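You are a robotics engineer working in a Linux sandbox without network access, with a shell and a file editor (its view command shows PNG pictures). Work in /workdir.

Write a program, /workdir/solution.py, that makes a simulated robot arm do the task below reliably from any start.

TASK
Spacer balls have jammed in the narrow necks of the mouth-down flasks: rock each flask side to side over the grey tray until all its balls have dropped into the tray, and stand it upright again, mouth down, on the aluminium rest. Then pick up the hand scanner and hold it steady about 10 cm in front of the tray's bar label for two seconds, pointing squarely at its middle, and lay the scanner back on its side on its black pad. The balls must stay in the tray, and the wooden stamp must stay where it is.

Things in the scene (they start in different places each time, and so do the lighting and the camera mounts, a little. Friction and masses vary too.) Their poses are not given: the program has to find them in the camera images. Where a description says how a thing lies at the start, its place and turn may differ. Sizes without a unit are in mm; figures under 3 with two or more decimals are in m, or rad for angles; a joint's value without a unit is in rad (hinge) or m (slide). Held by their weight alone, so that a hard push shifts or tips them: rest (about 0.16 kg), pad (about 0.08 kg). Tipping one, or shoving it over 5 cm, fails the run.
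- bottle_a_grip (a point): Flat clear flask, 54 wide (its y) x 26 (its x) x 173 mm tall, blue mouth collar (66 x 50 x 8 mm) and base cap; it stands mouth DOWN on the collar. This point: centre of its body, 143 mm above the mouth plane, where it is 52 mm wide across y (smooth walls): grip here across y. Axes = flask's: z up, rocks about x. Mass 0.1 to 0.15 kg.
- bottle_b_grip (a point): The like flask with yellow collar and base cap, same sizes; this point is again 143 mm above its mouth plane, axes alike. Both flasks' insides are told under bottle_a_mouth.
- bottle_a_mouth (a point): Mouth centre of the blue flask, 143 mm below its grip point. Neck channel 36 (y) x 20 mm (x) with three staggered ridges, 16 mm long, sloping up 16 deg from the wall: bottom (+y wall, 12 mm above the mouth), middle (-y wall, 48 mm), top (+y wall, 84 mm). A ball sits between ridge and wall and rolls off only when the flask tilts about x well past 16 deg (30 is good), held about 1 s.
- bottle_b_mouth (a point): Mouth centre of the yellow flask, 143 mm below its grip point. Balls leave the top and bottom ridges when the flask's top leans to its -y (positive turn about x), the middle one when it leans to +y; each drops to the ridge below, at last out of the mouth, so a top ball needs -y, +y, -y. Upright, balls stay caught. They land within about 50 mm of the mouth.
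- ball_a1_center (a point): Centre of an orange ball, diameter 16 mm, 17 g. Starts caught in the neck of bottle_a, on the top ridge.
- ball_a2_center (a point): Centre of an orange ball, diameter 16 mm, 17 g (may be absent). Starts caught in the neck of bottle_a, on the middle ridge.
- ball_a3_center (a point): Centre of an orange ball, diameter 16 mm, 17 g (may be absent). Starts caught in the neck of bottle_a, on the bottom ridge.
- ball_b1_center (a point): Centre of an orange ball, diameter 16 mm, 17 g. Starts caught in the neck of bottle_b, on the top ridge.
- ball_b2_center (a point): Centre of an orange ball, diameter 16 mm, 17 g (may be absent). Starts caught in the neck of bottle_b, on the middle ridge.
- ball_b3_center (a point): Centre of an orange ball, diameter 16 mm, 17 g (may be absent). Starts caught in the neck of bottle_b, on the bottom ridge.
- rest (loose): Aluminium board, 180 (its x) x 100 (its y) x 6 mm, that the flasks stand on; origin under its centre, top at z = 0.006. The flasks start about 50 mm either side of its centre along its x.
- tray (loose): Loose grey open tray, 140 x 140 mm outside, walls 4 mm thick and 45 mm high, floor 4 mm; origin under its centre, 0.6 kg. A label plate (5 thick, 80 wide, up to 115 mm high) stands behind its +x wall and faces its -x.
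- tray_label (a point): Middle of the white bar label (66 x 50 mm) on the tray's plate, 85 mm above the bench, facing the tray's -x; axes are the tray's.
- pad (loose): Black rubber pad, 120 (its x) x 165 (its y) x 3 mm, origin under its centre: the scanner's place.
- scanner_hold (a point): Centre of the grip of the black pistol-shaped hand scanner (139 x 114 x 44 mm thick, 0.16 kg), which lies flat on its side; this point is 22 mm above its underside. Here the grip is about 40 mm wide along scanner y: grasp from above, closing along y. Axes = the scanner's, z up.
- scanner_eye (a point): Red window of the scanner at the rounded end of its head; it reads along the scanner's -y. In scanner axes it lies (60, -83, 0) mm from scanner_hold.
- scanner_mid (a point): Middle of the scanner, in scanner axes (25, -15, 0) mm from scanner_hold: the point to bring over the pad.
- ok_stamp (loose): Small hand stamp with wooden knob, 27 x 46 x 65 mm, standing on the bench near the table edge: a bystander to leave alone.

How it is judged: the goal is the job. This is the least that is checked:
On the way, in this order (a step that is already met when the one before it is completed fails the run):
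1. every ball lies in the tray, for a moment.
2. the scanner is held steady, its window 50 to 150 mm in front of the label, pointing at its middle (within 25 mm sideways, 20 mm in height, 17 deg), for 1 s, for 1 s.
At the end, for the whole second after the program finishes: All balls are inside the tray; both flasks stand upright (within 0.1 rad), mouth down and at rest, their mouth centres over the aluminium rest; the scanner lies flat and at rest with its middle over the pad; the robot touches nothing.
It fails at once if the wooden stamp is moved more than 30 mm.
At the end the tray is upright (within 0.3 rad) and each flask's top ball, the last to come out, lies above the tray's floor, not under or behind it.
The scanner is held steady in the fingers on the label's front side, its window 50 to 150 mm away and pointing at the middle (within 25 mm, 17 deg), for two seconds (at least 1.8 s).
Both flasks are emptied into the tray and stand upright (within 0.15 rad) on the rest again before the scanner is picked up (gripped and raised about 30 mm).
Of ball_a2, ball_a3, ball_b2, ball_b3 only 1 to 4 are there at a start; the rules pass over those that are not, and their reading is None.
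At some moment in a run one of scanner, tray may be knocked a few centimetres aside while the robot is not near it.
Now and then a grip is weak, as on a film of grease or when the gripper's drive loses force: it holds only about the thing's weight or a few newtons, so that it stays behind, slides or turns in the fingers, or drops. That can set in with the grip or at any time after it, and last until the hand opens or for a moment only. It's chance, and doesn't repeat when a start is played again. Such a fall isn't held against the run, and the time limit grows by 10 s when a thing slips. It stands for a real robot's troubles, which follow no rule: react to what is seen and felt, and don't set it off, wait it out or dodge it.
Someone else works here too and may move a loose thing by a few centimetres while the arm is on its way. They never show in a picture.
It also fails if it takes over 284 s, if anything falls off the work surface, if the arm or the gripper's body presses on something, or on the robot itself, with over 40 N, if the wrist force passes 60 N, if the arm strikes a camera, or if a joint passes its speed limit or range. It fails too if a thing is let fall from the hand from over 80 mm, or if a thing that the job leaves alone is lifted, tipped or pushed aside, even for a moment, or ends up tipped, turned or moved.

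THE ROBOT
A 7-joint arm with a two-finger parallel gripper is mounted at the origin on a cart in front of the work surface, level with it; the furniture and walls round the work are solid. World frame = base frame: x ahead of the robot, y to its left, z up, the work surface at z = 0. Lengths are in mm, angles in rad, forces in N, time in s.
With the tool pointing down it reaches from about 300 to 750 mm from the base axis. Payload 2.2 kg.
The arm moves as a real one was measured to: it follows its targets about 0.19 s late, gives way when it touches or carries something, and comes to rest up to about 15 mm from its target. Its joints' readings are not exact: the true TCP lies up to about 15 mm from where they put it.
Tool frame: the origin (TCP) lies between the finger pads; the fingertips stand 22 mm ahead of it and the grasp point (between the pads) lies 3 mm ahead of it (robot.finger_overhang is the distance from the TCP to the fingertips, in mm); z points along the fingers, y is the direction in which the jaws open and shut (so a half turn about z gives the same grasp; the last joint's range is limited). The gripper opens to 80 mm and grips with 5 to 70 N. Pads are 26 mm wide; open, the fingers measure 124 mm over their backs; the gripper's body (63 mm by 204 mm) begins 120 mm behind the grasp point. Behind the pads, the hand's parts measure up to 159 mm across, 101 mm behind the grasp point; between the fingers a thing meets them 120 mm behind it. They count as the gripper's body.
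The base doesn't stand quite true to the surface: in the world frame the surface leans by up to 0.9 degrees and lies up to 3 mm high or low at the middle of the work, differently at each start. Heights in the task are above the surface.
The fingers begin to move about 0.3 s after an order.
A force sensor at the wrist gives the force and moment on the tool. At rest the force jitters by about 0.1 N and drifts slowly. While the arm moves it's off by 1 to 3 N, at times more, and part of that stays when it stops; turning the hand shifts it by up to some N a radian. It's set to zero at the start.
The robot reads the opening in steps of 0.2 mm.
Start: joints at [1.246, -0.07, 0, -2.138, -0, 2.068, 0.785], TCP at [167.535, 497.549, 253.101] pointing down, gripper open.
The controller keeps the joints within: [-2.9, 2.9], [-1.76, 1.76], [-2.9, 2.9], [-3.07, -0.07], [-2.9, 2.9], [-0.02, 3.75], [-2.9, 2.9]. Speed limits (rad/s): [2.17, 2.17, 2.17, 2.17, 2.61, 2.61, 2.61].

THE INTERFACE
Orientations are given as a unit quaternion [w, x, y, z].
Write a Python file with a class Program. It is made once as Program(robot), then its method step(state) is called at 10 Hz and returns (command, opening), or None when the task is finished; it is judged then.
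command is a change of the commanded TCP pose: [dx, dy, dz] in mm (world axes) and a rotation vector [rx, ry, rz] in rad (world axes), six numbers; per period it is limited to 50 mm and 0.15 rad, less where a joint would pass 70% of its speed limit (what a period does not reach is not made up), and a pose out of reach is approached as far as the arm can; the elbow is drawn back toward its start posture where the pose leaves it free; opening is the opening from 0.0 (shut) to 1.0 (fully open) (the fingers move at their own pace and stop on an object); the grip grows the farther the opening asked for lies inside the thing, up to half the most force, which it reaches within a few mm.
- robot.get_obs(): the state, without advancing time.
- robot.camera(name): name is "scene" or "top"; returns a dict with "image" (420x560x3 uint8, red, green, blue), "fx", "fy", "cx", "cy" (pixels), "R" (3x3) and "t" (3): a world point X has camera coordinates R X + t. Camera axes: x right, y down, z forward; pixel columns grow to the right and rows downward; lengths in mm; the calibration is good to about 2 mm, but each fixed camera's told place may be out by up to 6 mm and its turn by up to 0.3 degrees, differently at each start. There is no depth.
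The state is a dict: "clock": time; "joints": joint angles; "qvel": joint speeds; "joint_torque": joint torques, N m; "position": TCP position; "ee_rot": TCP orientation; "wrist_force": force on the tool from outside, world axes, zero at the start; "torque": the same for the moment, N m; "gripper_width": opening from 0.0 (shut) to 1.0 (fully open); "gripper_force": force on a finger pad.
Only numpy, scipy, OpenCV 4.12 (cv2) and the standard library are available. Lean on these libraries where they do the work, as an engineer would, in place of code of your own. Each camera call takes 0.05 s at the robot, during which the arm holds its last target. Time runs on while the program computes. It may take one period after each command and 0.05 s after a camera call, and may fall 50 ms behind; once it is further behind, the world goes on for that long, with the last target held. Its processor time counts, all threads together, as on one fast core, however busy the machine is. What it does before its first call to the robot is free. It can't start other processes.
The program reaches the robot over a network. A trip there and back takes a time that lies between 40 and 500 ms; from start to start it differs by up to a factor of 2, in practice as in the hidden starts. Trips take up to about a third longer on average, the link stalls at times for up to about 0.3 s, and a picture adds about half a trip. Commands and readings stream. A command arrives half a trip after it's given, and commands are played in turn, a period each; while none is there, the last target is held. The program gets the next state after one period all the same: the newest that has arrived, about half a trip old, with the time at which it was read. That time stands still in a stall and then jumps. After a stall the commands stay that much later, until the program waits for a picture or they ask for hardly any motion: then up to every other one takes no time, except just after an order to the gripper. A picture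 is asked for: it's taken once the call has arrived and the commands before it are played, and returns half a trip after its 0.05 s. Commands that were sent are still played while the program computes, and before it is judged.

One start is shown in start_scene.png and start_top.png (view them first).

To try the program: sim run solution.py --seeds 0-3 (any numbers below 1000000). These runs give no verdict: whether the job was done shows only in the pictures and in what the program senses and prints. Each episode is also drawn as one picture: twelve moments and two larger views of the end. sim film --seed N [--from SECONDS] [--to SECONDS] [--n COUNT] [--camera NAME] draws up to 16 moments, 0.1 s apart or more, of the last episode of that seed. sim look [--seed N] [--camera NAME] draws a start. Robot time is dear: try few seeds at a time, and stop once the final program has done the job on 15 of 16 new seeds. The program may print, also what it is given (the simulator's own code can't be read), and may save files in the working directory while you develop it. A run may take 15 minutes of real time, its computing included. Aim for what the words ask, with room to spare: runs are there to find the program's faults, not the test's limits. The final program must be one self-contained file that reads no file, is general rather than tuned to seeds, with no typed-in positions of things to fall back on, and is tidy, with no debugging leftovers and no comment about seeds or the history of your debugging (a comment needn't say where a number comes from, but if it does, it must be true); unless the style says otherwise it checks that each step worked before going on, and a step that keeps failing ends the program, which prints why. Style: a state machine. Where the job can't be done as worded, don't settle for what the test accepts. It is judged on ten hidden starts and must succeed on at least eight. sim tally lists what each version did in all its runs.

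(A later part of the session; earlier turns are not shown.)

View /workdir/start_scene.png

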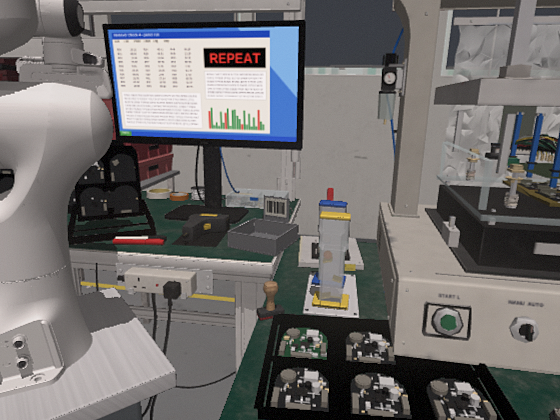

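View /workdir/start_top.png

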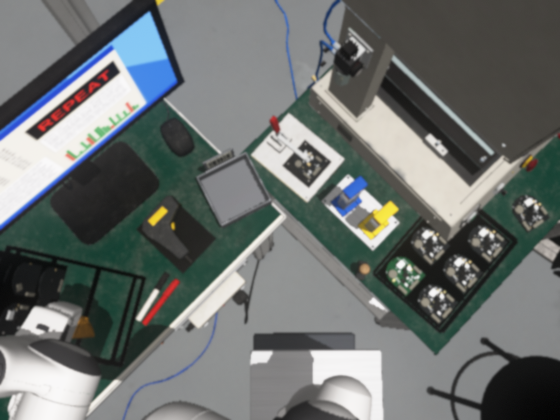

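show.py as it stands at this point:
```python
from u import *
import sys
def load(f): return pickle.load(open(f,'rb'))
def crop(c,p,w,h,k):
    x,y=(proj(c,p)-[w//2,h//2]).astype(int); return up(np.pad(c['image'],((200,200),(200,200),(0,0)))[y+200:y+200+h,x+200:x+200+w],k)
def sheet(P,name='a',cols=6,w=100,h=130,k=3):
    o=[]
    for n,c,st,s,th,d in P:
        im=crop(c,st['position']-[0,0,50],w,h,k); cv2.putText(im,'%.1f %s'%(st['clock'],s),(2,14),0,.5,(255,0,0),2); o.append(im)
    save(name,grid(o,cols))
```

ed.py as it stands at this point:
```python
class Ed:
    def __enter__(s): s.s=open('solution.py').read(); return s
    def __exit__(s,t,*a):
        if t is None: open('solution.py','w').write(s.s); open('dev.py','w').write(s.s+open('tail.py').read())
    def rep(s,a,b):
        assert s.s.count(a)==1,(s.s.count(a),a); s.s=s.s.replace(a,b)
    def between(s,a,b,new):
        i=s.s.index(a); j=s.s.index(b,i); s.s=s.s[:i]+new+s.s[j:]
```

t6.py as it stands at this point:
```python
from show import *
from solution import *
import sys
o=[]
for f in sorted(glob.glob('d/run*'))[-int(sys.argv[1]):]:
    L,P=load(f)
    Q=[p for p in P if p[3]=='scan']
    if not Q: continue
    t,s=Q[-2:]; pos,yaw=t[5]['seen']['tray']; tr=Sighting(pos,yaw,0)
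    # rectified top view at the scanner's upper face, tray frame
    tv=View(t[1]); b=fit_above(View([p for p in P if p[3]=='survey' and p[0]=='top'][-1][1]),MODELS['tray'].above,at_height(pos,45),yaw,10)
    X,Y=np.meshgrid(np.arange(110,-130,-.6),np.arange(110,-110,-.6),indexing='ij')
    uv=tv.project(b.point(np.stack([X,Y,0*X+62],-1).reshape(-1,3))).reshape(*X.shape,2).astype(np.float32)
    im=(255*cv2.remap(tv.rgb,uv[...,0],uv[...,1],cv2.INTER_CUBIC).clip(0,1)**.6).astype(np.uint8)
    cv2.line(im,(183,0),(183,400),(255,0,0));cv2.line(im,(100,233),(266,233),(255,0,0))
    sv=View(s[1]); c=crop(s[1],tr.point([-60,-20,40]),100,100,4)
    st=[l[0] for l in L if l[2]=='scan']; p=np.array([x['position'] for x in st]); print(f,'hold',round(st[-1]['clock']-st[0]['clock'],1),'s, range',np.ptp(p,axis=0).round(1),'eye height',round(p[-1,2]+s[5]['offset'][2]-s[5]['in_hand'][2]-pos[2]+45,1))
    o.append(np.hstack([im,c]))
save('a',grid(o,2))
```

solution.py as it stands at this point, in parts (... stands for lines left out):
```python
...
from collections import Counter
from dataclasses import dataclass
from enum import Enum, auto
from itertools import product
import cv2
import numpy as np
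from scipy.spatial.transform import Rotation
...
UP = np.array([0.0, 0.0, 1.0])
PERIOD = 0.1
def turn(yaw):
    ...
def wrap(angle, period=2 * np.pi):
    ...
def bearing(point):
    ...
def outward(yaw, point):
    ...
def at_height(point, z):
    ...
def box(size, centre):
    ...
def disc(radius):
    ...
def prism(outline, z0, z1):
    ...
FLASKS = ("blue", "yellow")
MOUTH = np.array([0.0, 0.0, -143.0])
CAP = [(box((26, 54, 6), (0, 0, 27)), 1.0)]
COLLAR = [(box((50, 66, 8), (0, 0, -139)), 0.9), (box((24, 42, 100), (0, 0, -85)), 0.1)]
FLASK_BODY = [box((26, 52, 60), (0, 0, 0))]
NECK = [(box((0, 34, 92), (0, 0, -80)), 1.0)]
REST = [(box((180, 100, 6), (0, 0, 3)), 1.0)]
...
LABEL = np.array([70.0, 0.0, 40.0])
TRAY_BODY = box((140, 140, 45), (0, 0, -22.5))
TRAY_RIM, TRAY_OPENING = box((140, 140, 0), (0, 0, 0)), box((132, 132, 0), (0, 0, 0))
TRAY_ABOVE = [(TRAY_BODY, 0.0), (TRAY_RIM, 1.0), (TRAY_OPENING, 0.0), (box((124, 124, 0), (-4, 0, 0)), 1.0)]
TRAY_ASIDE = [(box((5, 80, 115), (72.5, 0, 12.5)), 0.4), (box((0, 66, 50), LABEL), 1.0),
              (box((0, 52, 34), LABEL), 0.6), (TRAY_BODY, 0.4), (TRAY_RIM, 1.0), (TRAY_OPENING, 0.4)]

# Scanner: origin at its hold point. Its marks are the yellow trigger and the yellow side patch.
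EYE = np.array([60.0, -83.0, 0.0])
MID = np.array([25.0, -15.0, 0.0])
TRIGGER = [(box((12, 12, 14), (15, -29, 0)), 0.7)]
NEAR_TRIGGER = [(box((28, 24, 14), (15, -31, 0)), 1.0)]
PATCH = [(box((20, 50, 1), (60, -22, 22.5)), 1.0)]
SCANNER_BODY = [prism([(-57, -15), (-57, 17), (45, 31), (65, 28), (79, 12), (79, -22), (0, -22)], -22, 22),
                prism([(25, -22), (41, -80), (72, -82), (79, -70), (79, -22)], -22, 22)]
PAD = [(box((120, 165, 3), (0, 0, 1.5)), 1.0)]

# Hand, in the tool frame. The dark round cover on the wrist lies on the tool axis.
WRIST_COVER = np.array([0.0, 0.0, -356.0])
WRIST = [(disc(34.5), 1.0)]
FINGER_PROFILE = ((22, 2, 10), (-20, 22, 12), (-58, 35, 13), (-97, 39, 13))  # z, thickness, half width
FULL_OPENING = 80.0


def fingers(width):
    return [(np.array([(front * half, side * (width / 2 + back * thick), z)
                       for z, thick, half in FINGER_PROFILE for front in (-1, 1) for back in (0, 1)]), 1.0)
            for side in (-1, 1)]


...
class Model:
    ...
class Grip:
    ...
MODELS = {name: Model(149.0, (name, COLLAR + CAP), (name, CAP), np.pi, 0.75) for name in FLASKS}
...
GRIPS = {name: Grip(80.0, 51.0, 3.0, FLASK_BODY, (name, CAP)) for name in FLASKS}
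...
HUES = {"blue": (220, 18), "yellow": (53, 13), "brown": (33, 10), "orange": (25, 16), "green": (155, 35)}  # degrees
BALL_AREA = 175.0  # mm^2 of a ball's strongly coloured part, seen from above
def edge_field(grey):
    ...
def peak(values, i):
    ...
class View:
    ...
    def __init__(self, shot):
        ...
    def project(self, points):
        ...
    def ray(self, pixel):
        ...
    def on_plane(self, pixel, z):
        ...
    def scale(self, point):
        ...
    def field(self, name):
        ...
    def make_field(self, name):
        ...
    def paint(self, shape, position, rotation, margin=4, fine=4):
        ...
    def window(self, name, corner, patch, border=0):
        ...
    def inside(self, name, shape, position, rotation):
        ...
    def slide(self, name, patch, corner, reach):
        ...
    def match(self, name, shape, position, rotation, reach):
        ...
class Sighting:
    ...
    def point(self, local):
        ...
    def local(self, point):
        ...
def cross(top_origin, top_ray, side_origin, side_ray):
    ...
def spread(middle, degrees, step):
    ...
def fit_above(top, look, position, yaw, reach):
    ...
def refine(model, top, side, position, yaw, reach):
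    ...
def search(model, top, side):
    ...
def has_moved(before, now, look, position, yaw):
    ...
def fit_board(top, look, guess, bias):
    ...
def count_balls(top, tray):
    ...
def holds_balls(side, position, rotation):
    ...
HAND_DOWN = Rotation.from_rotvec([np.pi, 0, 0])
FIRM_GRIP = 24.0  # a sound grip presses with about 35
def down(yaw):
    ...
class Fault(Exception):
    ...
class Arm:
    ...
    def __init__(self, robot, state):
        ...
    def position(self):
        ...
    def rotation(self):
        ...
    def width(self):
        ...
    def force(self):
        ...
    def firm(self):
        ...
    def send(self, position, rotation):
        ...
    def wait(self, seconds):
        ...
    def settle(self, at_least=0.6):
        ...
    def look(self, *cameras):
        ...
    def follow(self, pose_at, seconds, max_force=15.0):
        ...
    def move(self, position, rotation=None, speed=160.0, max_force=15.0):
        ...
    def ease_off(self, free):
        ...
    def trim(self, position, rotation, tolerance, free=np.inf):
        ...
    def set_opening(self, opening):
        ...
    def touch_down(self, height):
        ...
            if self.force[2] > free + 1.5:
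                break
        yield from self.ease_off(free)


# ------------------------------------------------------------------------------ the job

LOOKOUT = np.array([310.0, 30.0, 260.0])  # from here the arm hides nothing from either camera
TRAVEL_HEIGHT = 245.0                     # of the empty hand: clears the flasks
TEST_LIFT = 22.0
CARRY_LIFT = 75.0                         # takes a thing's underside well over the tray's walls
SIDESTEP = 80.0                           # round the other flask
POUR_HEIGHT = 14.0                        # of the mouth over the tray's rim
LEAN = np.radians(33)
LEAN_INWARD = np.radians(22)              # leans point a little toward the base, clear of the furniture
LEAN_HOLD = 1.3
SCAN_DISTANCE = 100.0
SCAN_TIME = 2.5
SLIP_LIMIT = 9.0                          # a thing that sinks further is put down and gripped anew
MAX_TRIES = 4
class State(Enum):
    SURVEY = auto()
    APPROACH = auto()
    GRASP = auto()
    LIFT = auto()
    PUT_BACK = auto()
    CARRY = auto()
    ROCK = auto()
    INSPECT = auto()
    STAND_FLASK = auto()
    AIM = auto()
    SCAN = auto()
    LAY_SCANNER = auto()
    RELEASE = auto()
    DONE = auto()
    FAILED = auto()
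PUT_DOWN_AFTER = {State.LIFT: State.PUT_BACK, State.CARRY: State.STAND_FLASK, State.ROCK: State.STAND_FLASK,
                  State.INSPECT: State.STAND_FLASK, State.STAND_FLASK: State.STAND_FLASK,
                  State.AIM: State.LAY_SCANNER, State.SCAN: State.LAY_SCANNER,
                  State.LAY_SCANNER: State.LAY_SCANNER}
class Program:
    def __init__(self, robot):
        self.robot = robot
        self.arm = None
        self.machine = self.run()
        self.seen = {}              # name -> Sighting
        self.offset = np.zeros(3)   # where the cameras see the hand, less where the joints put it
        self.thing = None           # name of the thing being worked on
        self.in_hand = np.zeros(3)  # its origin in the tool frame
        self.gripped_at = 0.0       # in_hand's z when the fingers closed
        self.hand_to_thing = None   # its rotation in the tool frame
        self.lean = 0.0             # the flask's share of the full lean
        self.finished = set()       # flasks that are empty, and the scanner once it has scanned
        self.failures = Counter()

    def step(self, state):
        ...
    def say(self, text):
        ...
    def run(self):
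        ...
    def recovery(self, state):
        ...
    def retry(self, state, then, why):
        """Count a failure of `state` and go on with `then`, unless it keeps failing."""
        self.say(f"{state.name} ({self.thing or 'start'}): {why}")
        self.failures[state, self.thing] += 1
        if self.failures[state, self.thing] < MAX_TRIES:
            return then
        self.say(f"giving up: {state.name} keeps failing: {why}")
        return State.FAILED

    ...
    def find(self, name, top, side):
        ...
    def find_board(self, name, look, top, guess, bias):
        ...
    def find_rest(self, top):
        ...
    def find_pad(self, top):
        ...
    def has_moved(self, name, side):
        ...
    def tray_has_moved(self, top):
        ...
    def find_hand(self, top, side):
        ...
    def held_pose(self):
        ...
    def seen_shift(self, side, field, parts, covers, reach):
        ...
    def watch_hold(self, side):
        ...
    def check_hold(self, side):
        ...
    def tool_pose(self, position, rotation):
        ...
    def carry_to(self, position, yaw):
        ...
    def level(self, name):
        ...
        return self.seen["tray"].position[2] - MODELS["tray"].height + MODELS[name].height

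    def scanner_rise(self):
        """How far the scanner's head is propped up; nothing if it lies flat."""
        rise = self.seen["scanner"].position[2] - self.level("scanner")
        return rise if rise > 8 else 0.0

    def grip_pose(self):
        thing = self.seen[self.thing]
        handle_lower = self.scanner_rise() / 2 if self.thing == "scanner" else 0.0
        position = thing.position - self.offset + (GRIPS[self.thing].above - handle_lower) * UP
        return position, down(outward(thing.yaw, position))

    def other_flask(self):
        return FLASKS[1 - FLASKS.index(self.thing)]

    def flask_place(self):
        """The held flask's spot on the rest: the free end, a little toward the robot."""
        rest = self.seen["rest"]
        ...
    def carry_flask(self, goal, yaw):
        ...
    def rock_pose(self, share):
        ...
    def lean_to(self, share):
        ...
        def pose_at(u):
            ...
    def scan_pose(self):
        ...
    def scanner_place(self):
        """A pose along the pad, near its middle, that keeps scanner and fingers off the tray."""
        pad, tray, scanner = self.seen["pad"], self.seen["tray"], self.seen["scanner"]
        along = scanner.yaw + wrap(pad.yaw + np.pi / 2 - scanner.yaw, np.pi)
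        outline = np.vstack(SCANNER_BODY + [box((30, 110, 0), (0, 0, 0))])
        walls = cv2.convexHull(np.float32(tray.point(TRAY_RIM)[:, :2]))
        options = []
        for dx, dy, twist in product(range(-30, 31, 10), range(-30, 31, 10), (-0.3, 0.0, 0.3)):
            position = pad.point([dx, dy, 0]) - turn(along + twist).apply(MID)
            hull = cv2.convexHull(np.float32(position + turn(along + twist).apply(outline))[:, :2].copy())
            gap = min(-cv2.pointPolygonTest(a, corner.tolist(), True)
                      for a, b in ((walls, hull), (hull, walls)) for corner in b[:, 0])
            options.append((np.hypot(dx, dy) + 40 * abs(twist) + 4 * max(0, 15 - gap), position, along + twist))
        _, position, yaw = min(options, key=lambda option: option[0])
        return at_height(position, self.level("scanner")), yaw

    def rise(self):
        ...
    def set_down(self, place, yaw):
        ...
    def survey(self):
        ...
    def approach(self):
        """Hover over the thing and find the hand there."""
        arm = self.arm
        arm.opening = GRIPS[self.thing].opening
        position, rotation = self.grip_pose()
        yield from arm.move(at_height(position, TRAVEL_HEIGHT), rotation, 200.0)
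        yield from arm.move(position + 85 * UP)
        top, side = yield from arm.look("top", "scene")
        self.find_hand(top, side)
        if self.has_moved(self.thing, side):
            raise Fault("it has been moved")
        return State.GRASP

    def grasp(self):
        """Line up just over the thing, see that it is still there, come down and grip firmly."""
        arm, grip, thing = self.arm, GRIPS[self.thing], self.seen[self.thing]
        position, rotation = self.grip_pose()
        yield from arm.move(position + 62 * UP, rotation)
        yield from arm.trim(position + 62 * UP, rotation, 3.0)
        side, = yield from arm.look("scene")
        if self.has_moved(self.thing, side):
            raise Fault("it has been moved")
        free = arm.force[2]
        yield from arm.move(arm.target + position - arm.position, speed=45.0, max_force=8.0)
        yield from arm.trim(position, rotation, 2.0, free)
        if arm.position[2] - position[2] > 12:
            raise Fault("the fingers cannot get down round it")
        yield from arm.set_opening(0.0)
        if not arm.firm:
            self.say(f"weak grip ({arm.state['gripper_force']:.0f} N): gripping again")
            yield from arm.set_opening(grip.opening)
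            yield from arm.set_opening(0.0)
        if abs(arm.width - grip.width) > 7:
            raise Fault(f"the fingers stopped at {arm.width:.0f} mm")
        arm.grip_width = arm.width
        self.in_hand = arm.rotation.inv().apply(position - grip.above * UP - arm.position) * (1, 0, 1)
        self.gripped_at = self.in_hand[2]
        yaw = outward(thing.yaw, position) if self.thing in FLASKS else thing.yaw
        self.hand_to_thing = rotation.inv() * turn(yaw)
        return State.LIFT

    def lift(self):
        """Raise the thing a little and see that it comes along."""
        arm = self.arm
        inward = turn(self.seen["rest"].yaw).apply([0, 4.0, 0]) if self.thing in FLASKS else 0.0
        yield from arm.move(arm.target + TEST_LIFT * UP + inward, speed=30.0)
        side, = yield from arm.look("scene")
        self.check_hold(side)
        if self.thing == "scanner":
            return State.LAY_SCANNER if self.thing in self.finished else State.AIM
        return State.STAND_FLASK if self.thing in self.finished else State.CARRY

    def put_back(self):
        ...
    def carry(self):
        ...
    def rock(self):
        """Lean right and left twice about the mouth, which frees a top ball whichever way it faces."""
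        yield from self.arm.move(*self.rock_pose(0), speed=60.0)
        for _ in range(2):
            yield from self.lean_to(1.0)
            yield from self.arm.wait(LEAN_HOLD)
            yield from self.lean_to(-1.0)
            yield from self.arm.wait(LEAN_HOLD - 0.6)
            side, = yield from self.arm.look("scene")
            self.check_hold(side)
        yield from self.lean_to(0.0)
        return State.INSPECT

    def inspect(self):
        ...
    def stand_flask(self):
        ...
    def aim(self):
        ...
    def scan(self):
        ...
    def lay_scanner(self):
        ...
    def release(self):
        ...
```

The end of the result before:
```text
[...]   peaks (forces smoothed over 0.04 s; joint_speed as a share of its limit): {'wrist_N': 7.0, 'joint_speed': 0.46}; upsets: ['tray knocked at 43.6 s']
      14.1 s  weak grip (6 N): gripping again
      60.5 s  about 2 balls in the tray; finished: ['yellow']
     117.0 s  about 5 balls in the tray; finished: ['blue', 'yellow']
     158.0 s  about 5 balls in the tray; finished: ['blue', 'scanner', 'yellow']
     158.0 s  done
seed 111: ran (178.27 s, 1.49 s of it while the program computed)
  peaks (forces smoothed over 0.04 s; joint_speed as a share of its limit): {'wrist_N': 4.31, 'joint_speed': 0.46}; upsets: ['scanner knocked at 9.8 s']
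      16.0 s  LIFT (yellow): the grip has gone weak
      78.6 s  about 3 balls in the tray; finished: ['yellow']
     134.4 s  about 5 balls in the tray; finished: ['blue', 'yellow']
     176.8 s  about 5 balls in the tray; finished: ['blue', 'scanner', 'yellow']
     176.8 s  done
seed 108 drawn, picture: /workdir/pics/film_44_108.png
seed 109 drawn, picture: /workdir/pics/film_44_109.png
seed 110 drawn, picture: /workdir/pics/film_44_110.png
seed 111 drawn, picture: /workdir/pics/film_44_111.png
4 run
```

```bash
cd /workdir; sim film --seed 104 --from 149 --to 152.5 --n 8; sim film --seed 104 --from 140 --to 142 --n 1 --camera top; ls -t pics | head -3
```

View /workdir/pics/film_40_104.png

```text
picture: /workdir/pics/part_0_104.png
picture: /workdir/pics/part_1_104.png
part_1_104.png
part_0_104.png
film_44_111.png
```

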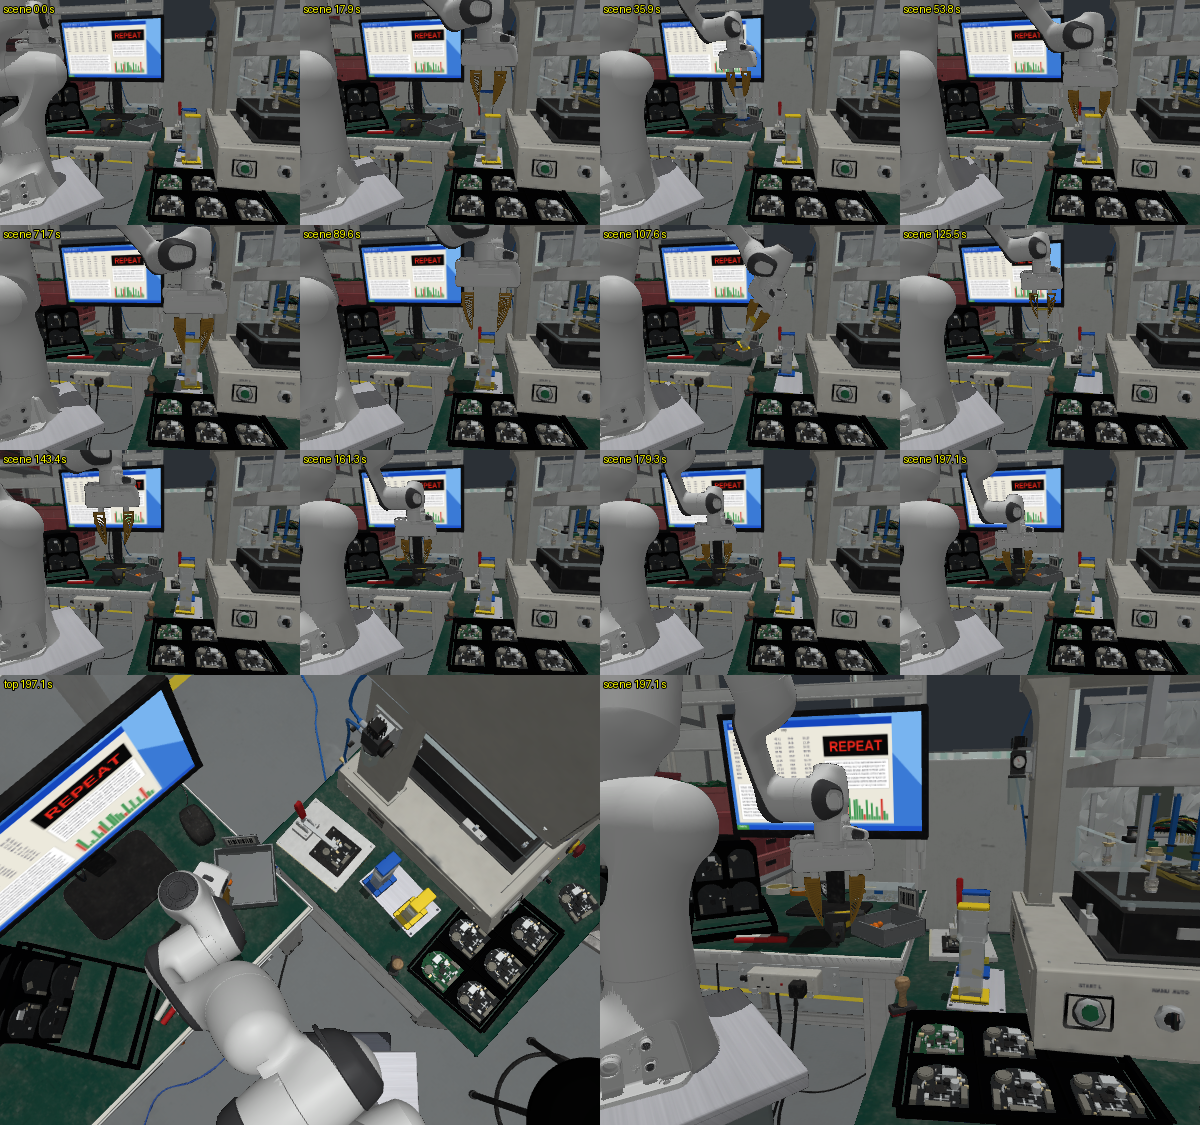

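View /workdir/pics/part_0_104.png

View /workdir/pics/part_1_104.png

```bash
cd /workdir; sim tally; ls /tmp/bash_jobs.$UID | wc -l; pgrep -af "sim run"
```

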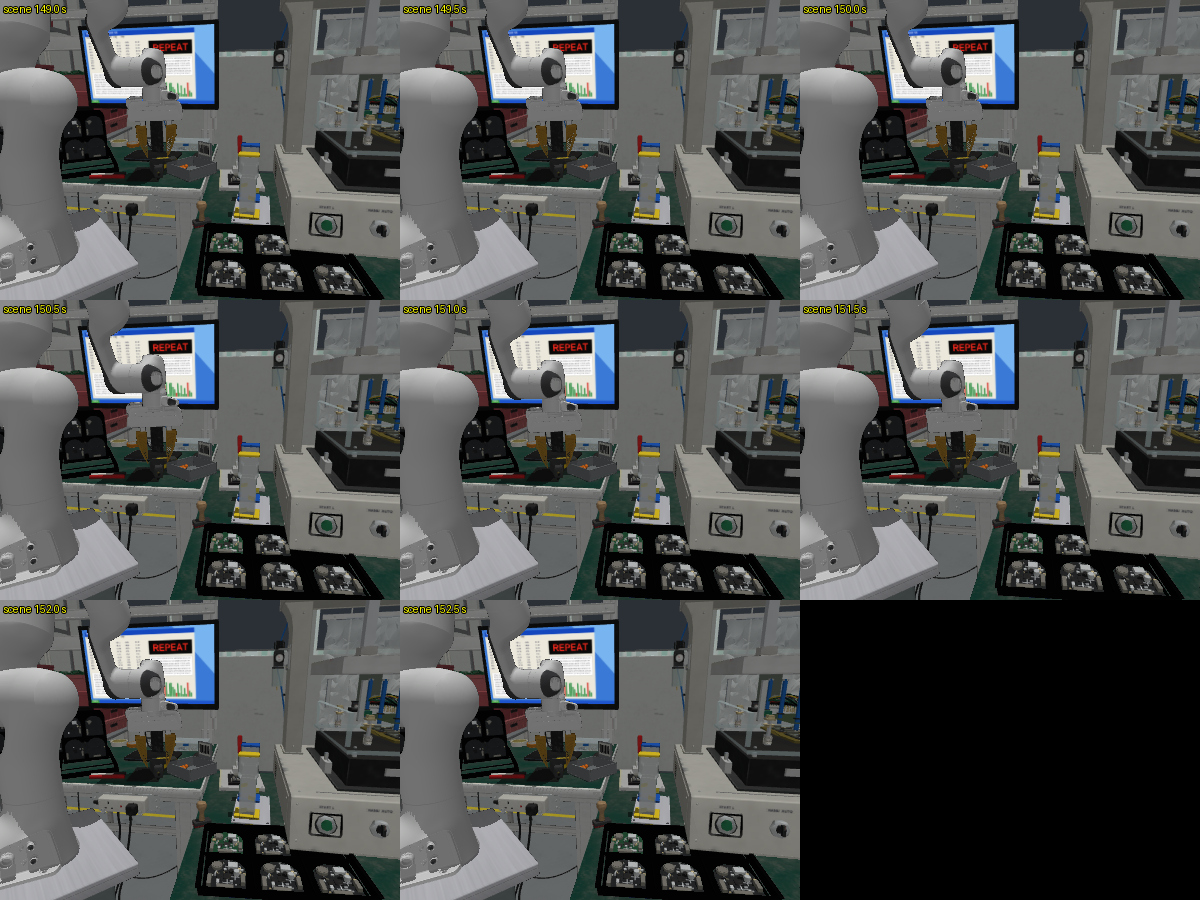

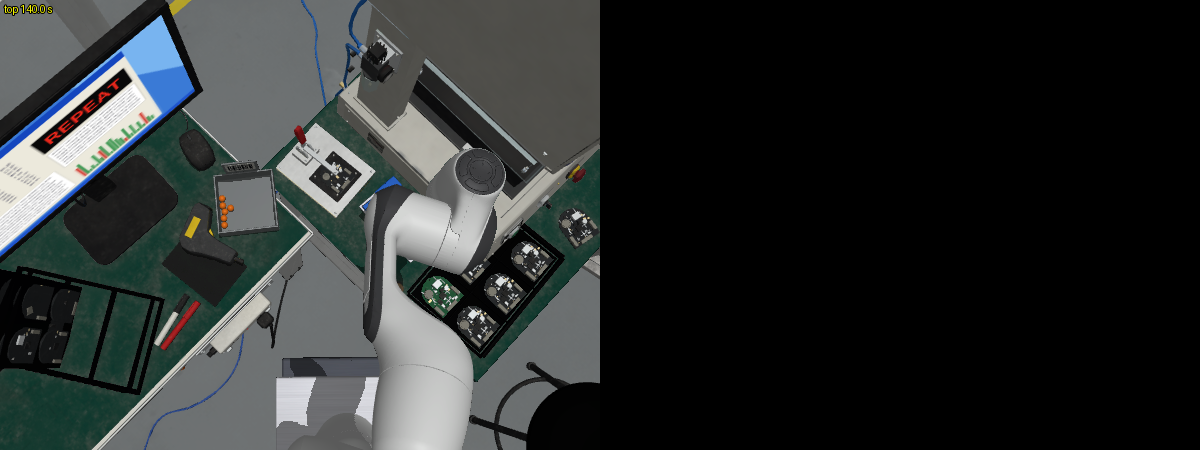

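```text
version 1, probe.py: 8 runs, on seeds 0-7; peak wrist force 0 N, highest fall 0 mm, largest shift of a thing to be left alone 0 mm
version 2, probe2.py: 2 runs, on seeds 0-1; peak wrist force 1 N, highest fall 0 mm, largest shift of a thing to be left alone 0 mm
version 3, dev.py: 2 runs, on seeds 0-1; peak wrist force 8 N, highest fall 46 mm, largest shift of a thing to be left alone 0 mm
version 4, dev.py: 4 runs, on seeds 2-5; peak wrist force 6 N, highest fall 53 mm, largest shift of a thing to be left alone 0 mm
version 5, dev.py: 4 runs, on seeds 6-9; peak wrist force 6 N, highest fall 55 mm, largest shift of a thing to be left alone 0 mm
version 6, dev2.py: 4 runs, on seeds 0-3; peak wrist force 26 N, highest fall 4 mm, largest shift of a thing to be left alone 0 mm
version 7, dev.py: 4 runs, on seeds 10-13; peak wrist force 5 N, highest fall 60 mm, largest shift of a thing to be left alone 0 mm
version 8, dev2.py: 4 runs, on seeds 0-3; peak wrist force 30 N, highest fall 40 mm, largest shift of a thing to be left alone 0 mm
version 9, solution.py as it stands: 12 runs, on seeds 100-111; peak wrist force 16 N, highest fall 58 mm, largest shift of a thing to be left alone 0 mm
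1
```

```bash
cd /workdir; python3 - <<'E'
from show import *
from solution import *
for f in sorted(glob.glob('d/run*'))[1:]:
    L,P=load(f)
    for i in range(1,len(L)):
        if L[i][3]==0 and L[i-1][3]>0 and L[i][2]=='grasp':
            j=i
            while j<len(L) and L[j][2]=='grasp' and L[j][3]==0:j+=1
            F=[l[0]['gripper_force'] for l in L[i:j+1]]
            if F[-1]<33 or len(F)>17: print(f[-8:],round(L[i][0]['clock']),len(F),np.round(F[6:]).astype(int).tolist(),np.round([l[0]['gripper_width']*80 for l in L[j-4:j+1]],1))
L,P=load(sorted(glob.glob('d/run*'))[1]); i=[k for k in range(len(L)) if L[k][3]==0][0]
print([(round(l[0]['gripper_width']*80,1),round(l[0]['gripper_force'])) for l in L[i:i+20]])
save('a',up(cv2.imread('pics/part_1_104.png')[150:320,140:310,::-1],5))
E
```

View /workdir/pics/a.png

```text
0647.pkl 13 15 [0, 0, 0, 35, 35, 22, 22, 22, 22] [51.  50.7 50.7 50.7 50.7]
6628.pkl 147 17 [0, 0, 1, 6, 36, 27, 5, 5, 5, 5, 5] [41.3 41.3 41.2 41.2 41.2]
8745.pkl 55 17 [8, 9, 9, 9, 10, 11, 12, 11, 11, 11, 11] [8.7 1.4 0.5 0.5 0.5]
8745.pkl 59 17 [11, 8, 8, 8, 9, 9, 10, 10, 10, 10, 10] [10.3  2.3  0.5  0.5  0.5]
8745.pkl 77 17 [0, 0, 0, 0, 0, 0, 0, 0, 0, 0, 0] [6.7 1.2 0.5 0.5 0.5]
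8745.pkl 80 17 [0, 0, 0, 0, 0, 0, 0, 0, 0, 0, 0] [6.7 1.1 0.5 0.5 0.5]
8745.pkl 99 17 [0, 0, 0, 0, 0, 0, 0, 0, 0, 0, 0] [10.1  0.8  0.5  0.5  0.5]
8745.pkl 102 17 [0, 0, 0, 0, 0, 0, 0, 0, 0, 0, 0] [6.7 1.6 0.5 0.5 0.5]
8745.pkl 121 17 [0, 0, 0, 0, 0, 0, 0, 0, 0, 0, 0] [11.7  1.6  0.5  0.5  0.5]
8745.pkl 124 19 [0, 0, 0, 0, 0, 0, 0, 0, 0, 0, 0, 0, 0] [0.5 0.5 0.5 0.5]
4374.pkl 36 15 [0, 0, 1, 35, 35, 13, 13, 13, 13] [39.6 40.9 41.  41.  41. ]
[(80.0, 0), (80.0, 0), (80.0, 0), (80.0, 0), (80.0, 0), (80.0, 0), (80.0, 0), (75.4, 0), (67.6, 0), (54.5, 0), (51.0, 35), (51.0, 35), (51.0, 35), (51.0, 35), (51.0, 35), (51.0, 35), (51.0, 35), (51.0, 35), (51.0, 35), (51.0, 35)]
```

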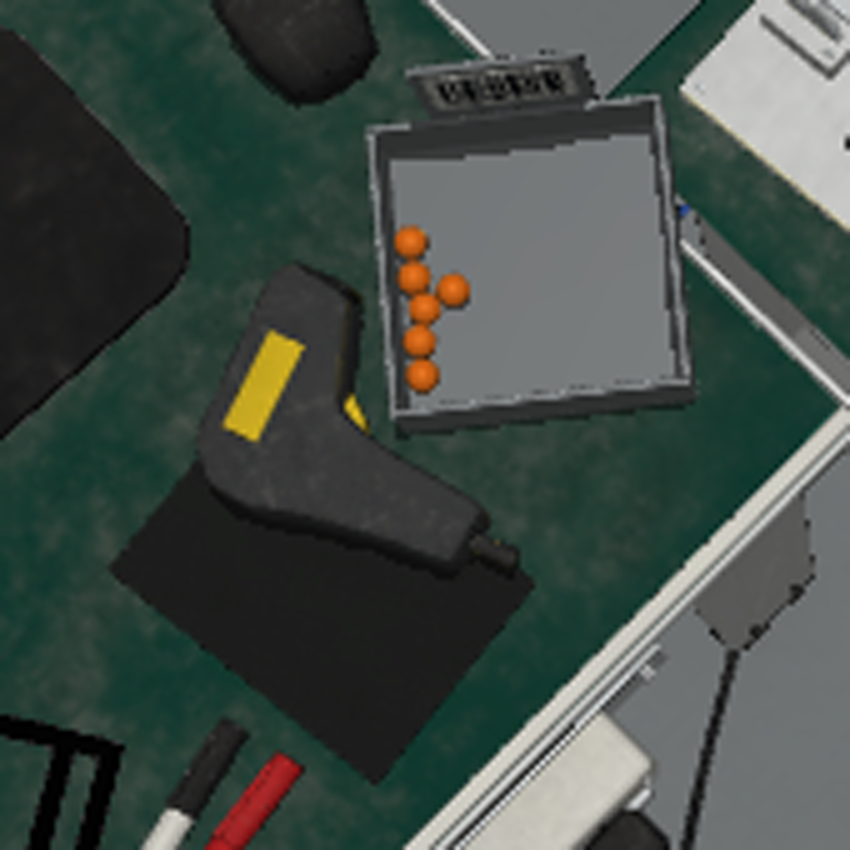

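```bash
cd /workdir; python3 - <<'E'
from ed import Ed
with Ed() as e:
    e.rep("TRIGGER = [(box((12, 12, 14), (15, -29, 0)), 0.7)]","TRIGGER = [(box((12, 12, 14), (15, -31, 0)), 0.7)]")
    e.rep("(15, -31, 0)), 1.0)]","(15, -33, 0)), 1.0)]")
    e.rep("(60, -22, 22.5)","(60, -24, 22.5)")
    e.rep('''def fingers(width):''','''def clearance(one, other):
    """The gap, seen from above, between the hulls of two sets of points; negative if they overlap."""
    hulls = [cv2.convexHull(np.ascontiguousarray(points[:, :2], np.float32)) for points in (one, other)]
    return min(-cv2.pointPolygonTest(a, corner.tolist(), True) for a, b in (hulls, hulls[::-1]) for corner in b[:, 0])


def fingers(width):''')
    e.between("        walls = cv2.convexHull","        _, position, yaw = min",'''        options = []
        for dx, dy, twist in product(range(-30, 31, 10), range(-30, 31, 10), (-0.3, 0.0, 0.3)):
            position = pad.point([dx, dy, 0]) - turn(along + twist).apply(MID)
            gap = clearance(position + turn(along + twist).apply(outline), tray.point(TRAY_RIM))
            options.append((np.hypot(dx, dy) + 40 * abs(twist) + 4 * max(0, 15 - gap), position, along + twist))
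''')
    e.rep("outline = np.vstack(SCANNER_BODY + [box((30, 110, 0), (0, 0, 0))])","outline = np.vstack(SCANNER_BODY + [HAND_AT_RIM + self.grip_spot * (1, 0, 0)])")
    e.rep("FULL_OPENING = 80.0\n","FULL_OPENING = 80.0\nHAND_AT_RIM = box((26, 112, 0), (0, 0, 0))  # the fingers open round the scanner, at the height of the tray's rim\n")
    e.between("    def grip_pose(self):","    def other_flask",'''    def scanner_spot(self):
        """Where on the scanner to grip: its hold point, or down the handle if the tray is in a finger's way."""
        scanner, rim = self.seen["scanner"], self.seen["tray"].point(TRAY_RIM)
        wanted = 6.0 + 6.0 * self.failures[State.GRASP, "scanner"]
        spots = [np.array([x, y, -self.scanner_rise() / 2]) for x, y in product((0, -10, -18, -26, -34), (0, 5, 10))
                 if x < 0 or y == 0]  # beside the hold point the trigger leaves no room to shift sideways
        return min(spots, key=lambda spot: np.linalg.norm(spot[:2])
                   + 8 * max(0, wanted - clearance(scanner.point(HAND_AT_RIM + spot), rim)))

    def grip_pose(self):
        thing = self.seen[self.thing]
        position = thing.point(self.grip_spot) - self.offset + GRIPS[self.thing].above * UP
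        return position, down(outward(thing.yaw, position))

''')
    e.rep('''        arm.opening = GRIPS[self.thing].opening
''','''        arm.opening = GRIPS[self.thing].opening
        self.grip_spot = self.scanner_spot() if self.thing == "scanner" else np.zeros(3)
''')
    e.rep('''        self.in_hand = arm.rotation.inv().apply(position - grip.above * UP - arm.position) * (1, 0, 1)
''','''        origin = at_height(thing.position - self.offset, position[2] - grip.above)
        self.in_hand = arm.rotation.inv().apply(origin - arm.position) * (1, 0, 1)  # the jaws centre it in y
''')
    e.between("        if not arm.firm:\n            self.say","        arm.grip_width = arm.width",'''        for _ in range(2):
            if arm.firm or arm.width < grip.width / 2:
                break
            self.say(f"weak grip ({arm.state['gripper_force']:.0f} N): gripping again")
            yield from arm.set_opening(grip.opening)
            yield from arm.set_opening(0.0)
        if abs(arm.width - grip.width) > 9:
            raise Fault(f"the fingers stopped at {arm.width:.0f} mm")
''')
    e.between("        self.seen = {}  ","        self.failures",'''        self.seen = {}                # name -> Sighting
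        self.offset = np.zeros(3)     # where the cameras see the hand, less where the joints put it
        self.thing = None             # name of the thing being worked on
        self.grip_spot = np.zeros(3)  # where it is taken, in its own frame
        self.in_hand = np.zeros(3)    # its origin in the tool frame
        self.gripped_at = 0.0         # in_hand's z when the fingers closed
        self.hand_to_thing = None     # its rotation in the tool frame
        self.lean = 0.0               # the flask's share of the full lean
        self.finished = set()         # flasks that are empty, and the scanner once it has scanned
''')
    e.rep("from here the arm hides nothing from either camera","from here both cameras see the work past the arm")
E
cat > inj2.py <<'E'

count_balls=lambda *a:5
_Q=Program
class Program(_Q):
    def __init__(s,r):
        super().__init__(r); s.finished=set(FLASKS); s.first=True
    def survey(s):
        if s.first:
            s.first=False
            yield from s.arm.move(np.array([420.,-60,260]),down(.7))
            yield from s.arm.wait(21)
        return (yield from super().survey())
    def scanner_spot(s):
        p=super().scanner_spot(); sc=s.seen['scanner']
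        print('spot',p,'gap',round(clearance(sc.point(HAND_AT_RIM+p),s.seen['tray'].point(TRAY_RIM)),1),sc.position.round(),round(np.degrees(sc.yaw)))
        return p
    def watch_hold(s,side):
        r=super().watch_hold(side); print('  hold',s.cur,s.in_hand.round(1),round(r,1),round(s.arm.width,1)); return r
E
cat dev.py inj2.py > dev2.py; awk 'length>120' solution.py; time sim run dev2.py --seeds 104; python3 t6.py 1
```

View /workdir/pics/a.png

```text
seed 104: ran (89.02 s, 1.23 s of it while the program computed)
  peaks (forces smoothed over 0.04 s; joint_speed as a share of its limit): {'wrist_N': 2.13, 'joint_speed': 0.34}; upsets: ['scanner knocked at 22.2 s']
  printed:
    d/run_1799226418694242.pkl
      27.0 s  about 5 balls in the tray; finished: ['blue', 'yellow']
    spot [-34.  10.  -0.] gap 1.6 [442. 303.  21.] 63
      38.0 s  GRASP (scanner): the fingers stopped at 30 mm
      44.0 s  about 5 balls in the tray; finished: ['blue', 'yellow']
    spot [-34.  10.  -0.] gap 6.6 [439. 311.  20.] 59
      54.7 s  GRASP (scanner): the fingers stopped at 31 mm
      60.5 s  about 5 balls in the tray; finished: ['blue', 'yellow']
    spot [-34.  10.  -0.] gap 14.2 [436. 314.  21.] 53
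      71.0 s  GRASP (scanner): the fingers stopped at 31 mm
      76.9 s  about 5 balls in the tray; finished: ['blue', 'yellow']
    spot [-34.  10.  -0.] gap 19.0 [435. 318.  21.] 48
      87.5 s  GRASP (scanner): the fingers stopped at 30 mm
      87.5 s  giving up: GRASP keeps failing: the fingers stopped at 30 mm
seed 104 drawn, picture: /workdir/pics/film_45_104.png
1 run

real	4m55.080s
user	0m0.068s
sys	0m0.020s
Traceback (most recent call last):
  File "/workdir/t6.py", line 19, in <module>
    save('a',grid(o,2))
             ~~~~^^^^^
  File "/workdir/u.py", line 9, in grid
    return np.vstack([np.hstack(ims[i:i+c]) for i in range(0,len(ims),c)])
           ~~~~~~~~~^^^^^^^^^^^^^^^^^^^^^^^^^^^^^^^^^^^^^^^^^^^^^^^^^^^^^^
ValueError: need at least one array to concatenate
```

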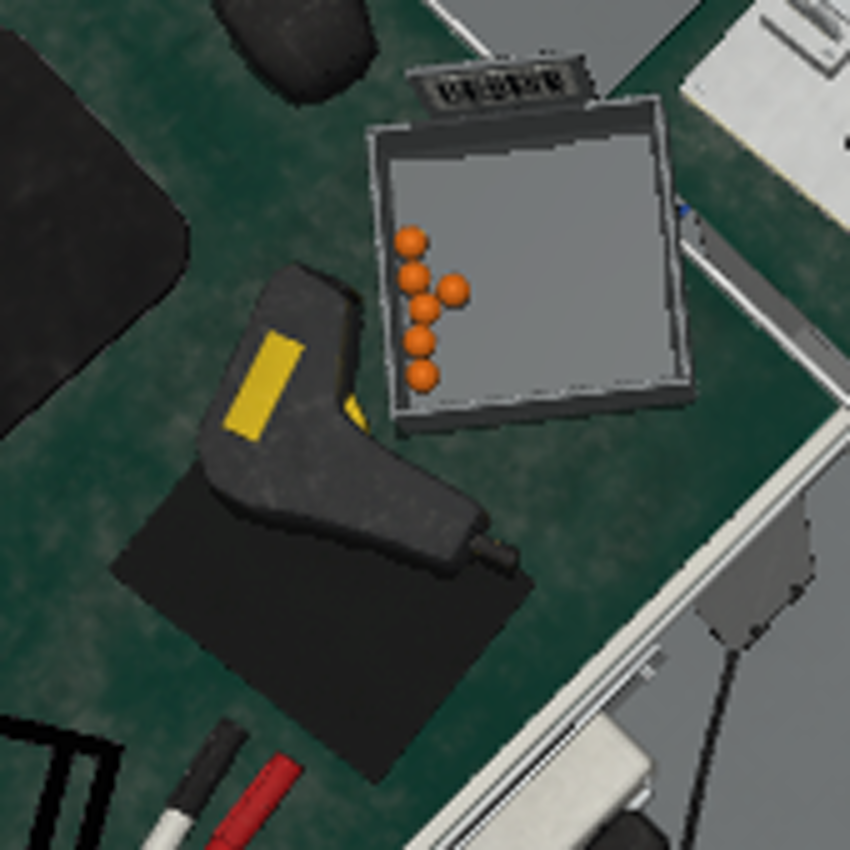

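```bash
cd /workdir; python3 - <<'E'
from ed import Ed
with Ed() as e:
    e.rep("        if abs(arm.width - grip.width) > 9:","        if abs(arm.width - grip.width - HANDLE_TAPER * self.grip_spot[0]) > 7:")
    e.rep("TRIGGER = [(box((12","HANDLE_TAPER = 0.28  # width gained per mm along x\nTRIGGER = [(box((12")
    e.rep("SCANNER_BODY + [HAND_AT_RIM + self.grip_spot * (1, 0, 0)])","SCANNER_BODY + [HAND_AT_RIM, HAND_AT_RIM + self.grip_spot * (1, 0, 0)])")
    e.rep('''        if self.thing == "scanner":
            return State.LAY_SCANNER if self.thing in self.finished else State.AIM
        return State.STAND_FLASK if self.thing in self.finished else State.CARRY
''','''        if self.thing in FLASKS:
            return State.STAND_FLASK if self.thing in self.finished else State.CARRY
        if self.thing in self.finished:
            return State.LAY_SCANNER
        if self.grip_spot[0] < -10:
            return self.retry(State.LIFT, State.LAY_SCANNER, "held too far back to aim; moving it clear of the tray")
        return State.AIM
''')
E
cat dev.py inj2.py > dev2.py; awk 'length>120' solution.py; sim run dev2.py --seeds 104; python3 t6.py 1
```

View /workdir/pics/a.png

```text
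seed 104: ran (118.19 s, 1.34 s of it while the program computed)
  peaks (forces smoothed over 0.04 s; joint_speed as a share of its limit): {'wrist_N': 6.99, 'joint_speed': 0.45}; upsets: ['scanner knocked at 22.2 s']
  printed:
    d/run_1799226735332141.pkl
      27.0 s  about 5 balls in the tray; finished: ['blue', 'yellow']
    spot [-34.  10.  -0.] gap 1.6 [442. 303.  21.] 63
      hold lift [34.6  0.  36.9] 31.8 32.0
      39.6 s  LIFT (scanner): it has slipped in the fingers
      49.3 s  about 5 balls in the tray; finished: ['blue', 'yellow']
    spot [-26.  10.  -0.] gap 7.2 [436. 305.  20.] 57
      hold lift [26.9  0.   6. ] 0.0 33.9
      61.9 s  LIFT (scanner): held too far back to aim; moving it clear of the tray
      hold lay_scanner [26.9  0.   6. ] 0.0 33.9
      77.4 s  about 5 balls in the tray; finished: ['blue', 'yellow']
    spot [ 0.  0. -0.] gap 41.4 [381. 317.  20.] 47
      hold lift [0.8 0.  5.6] 0.0 40.1
      hold aim [0.8 0.  5.6] 0.0 40.1
      hold aim [0.8 0.  5.6] 0.0 40.1
      hold scan [0.8 0.  5.6] 0.0 40.1
      hold lay_scanner [0.8 0.  5.6] 0.0 40.1
     116.6 s  about 5 balls in the tray; finished: ['blue', 'scanner', 'yellow']
     116.6 s  done
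seed 104 drawn, picture: /workdir/pics/film_46_104.png
1 run
d/run_1799226735332141.pkl hold 2.9 s, range [0.1 0.1 0.1] eye height 84.7
```

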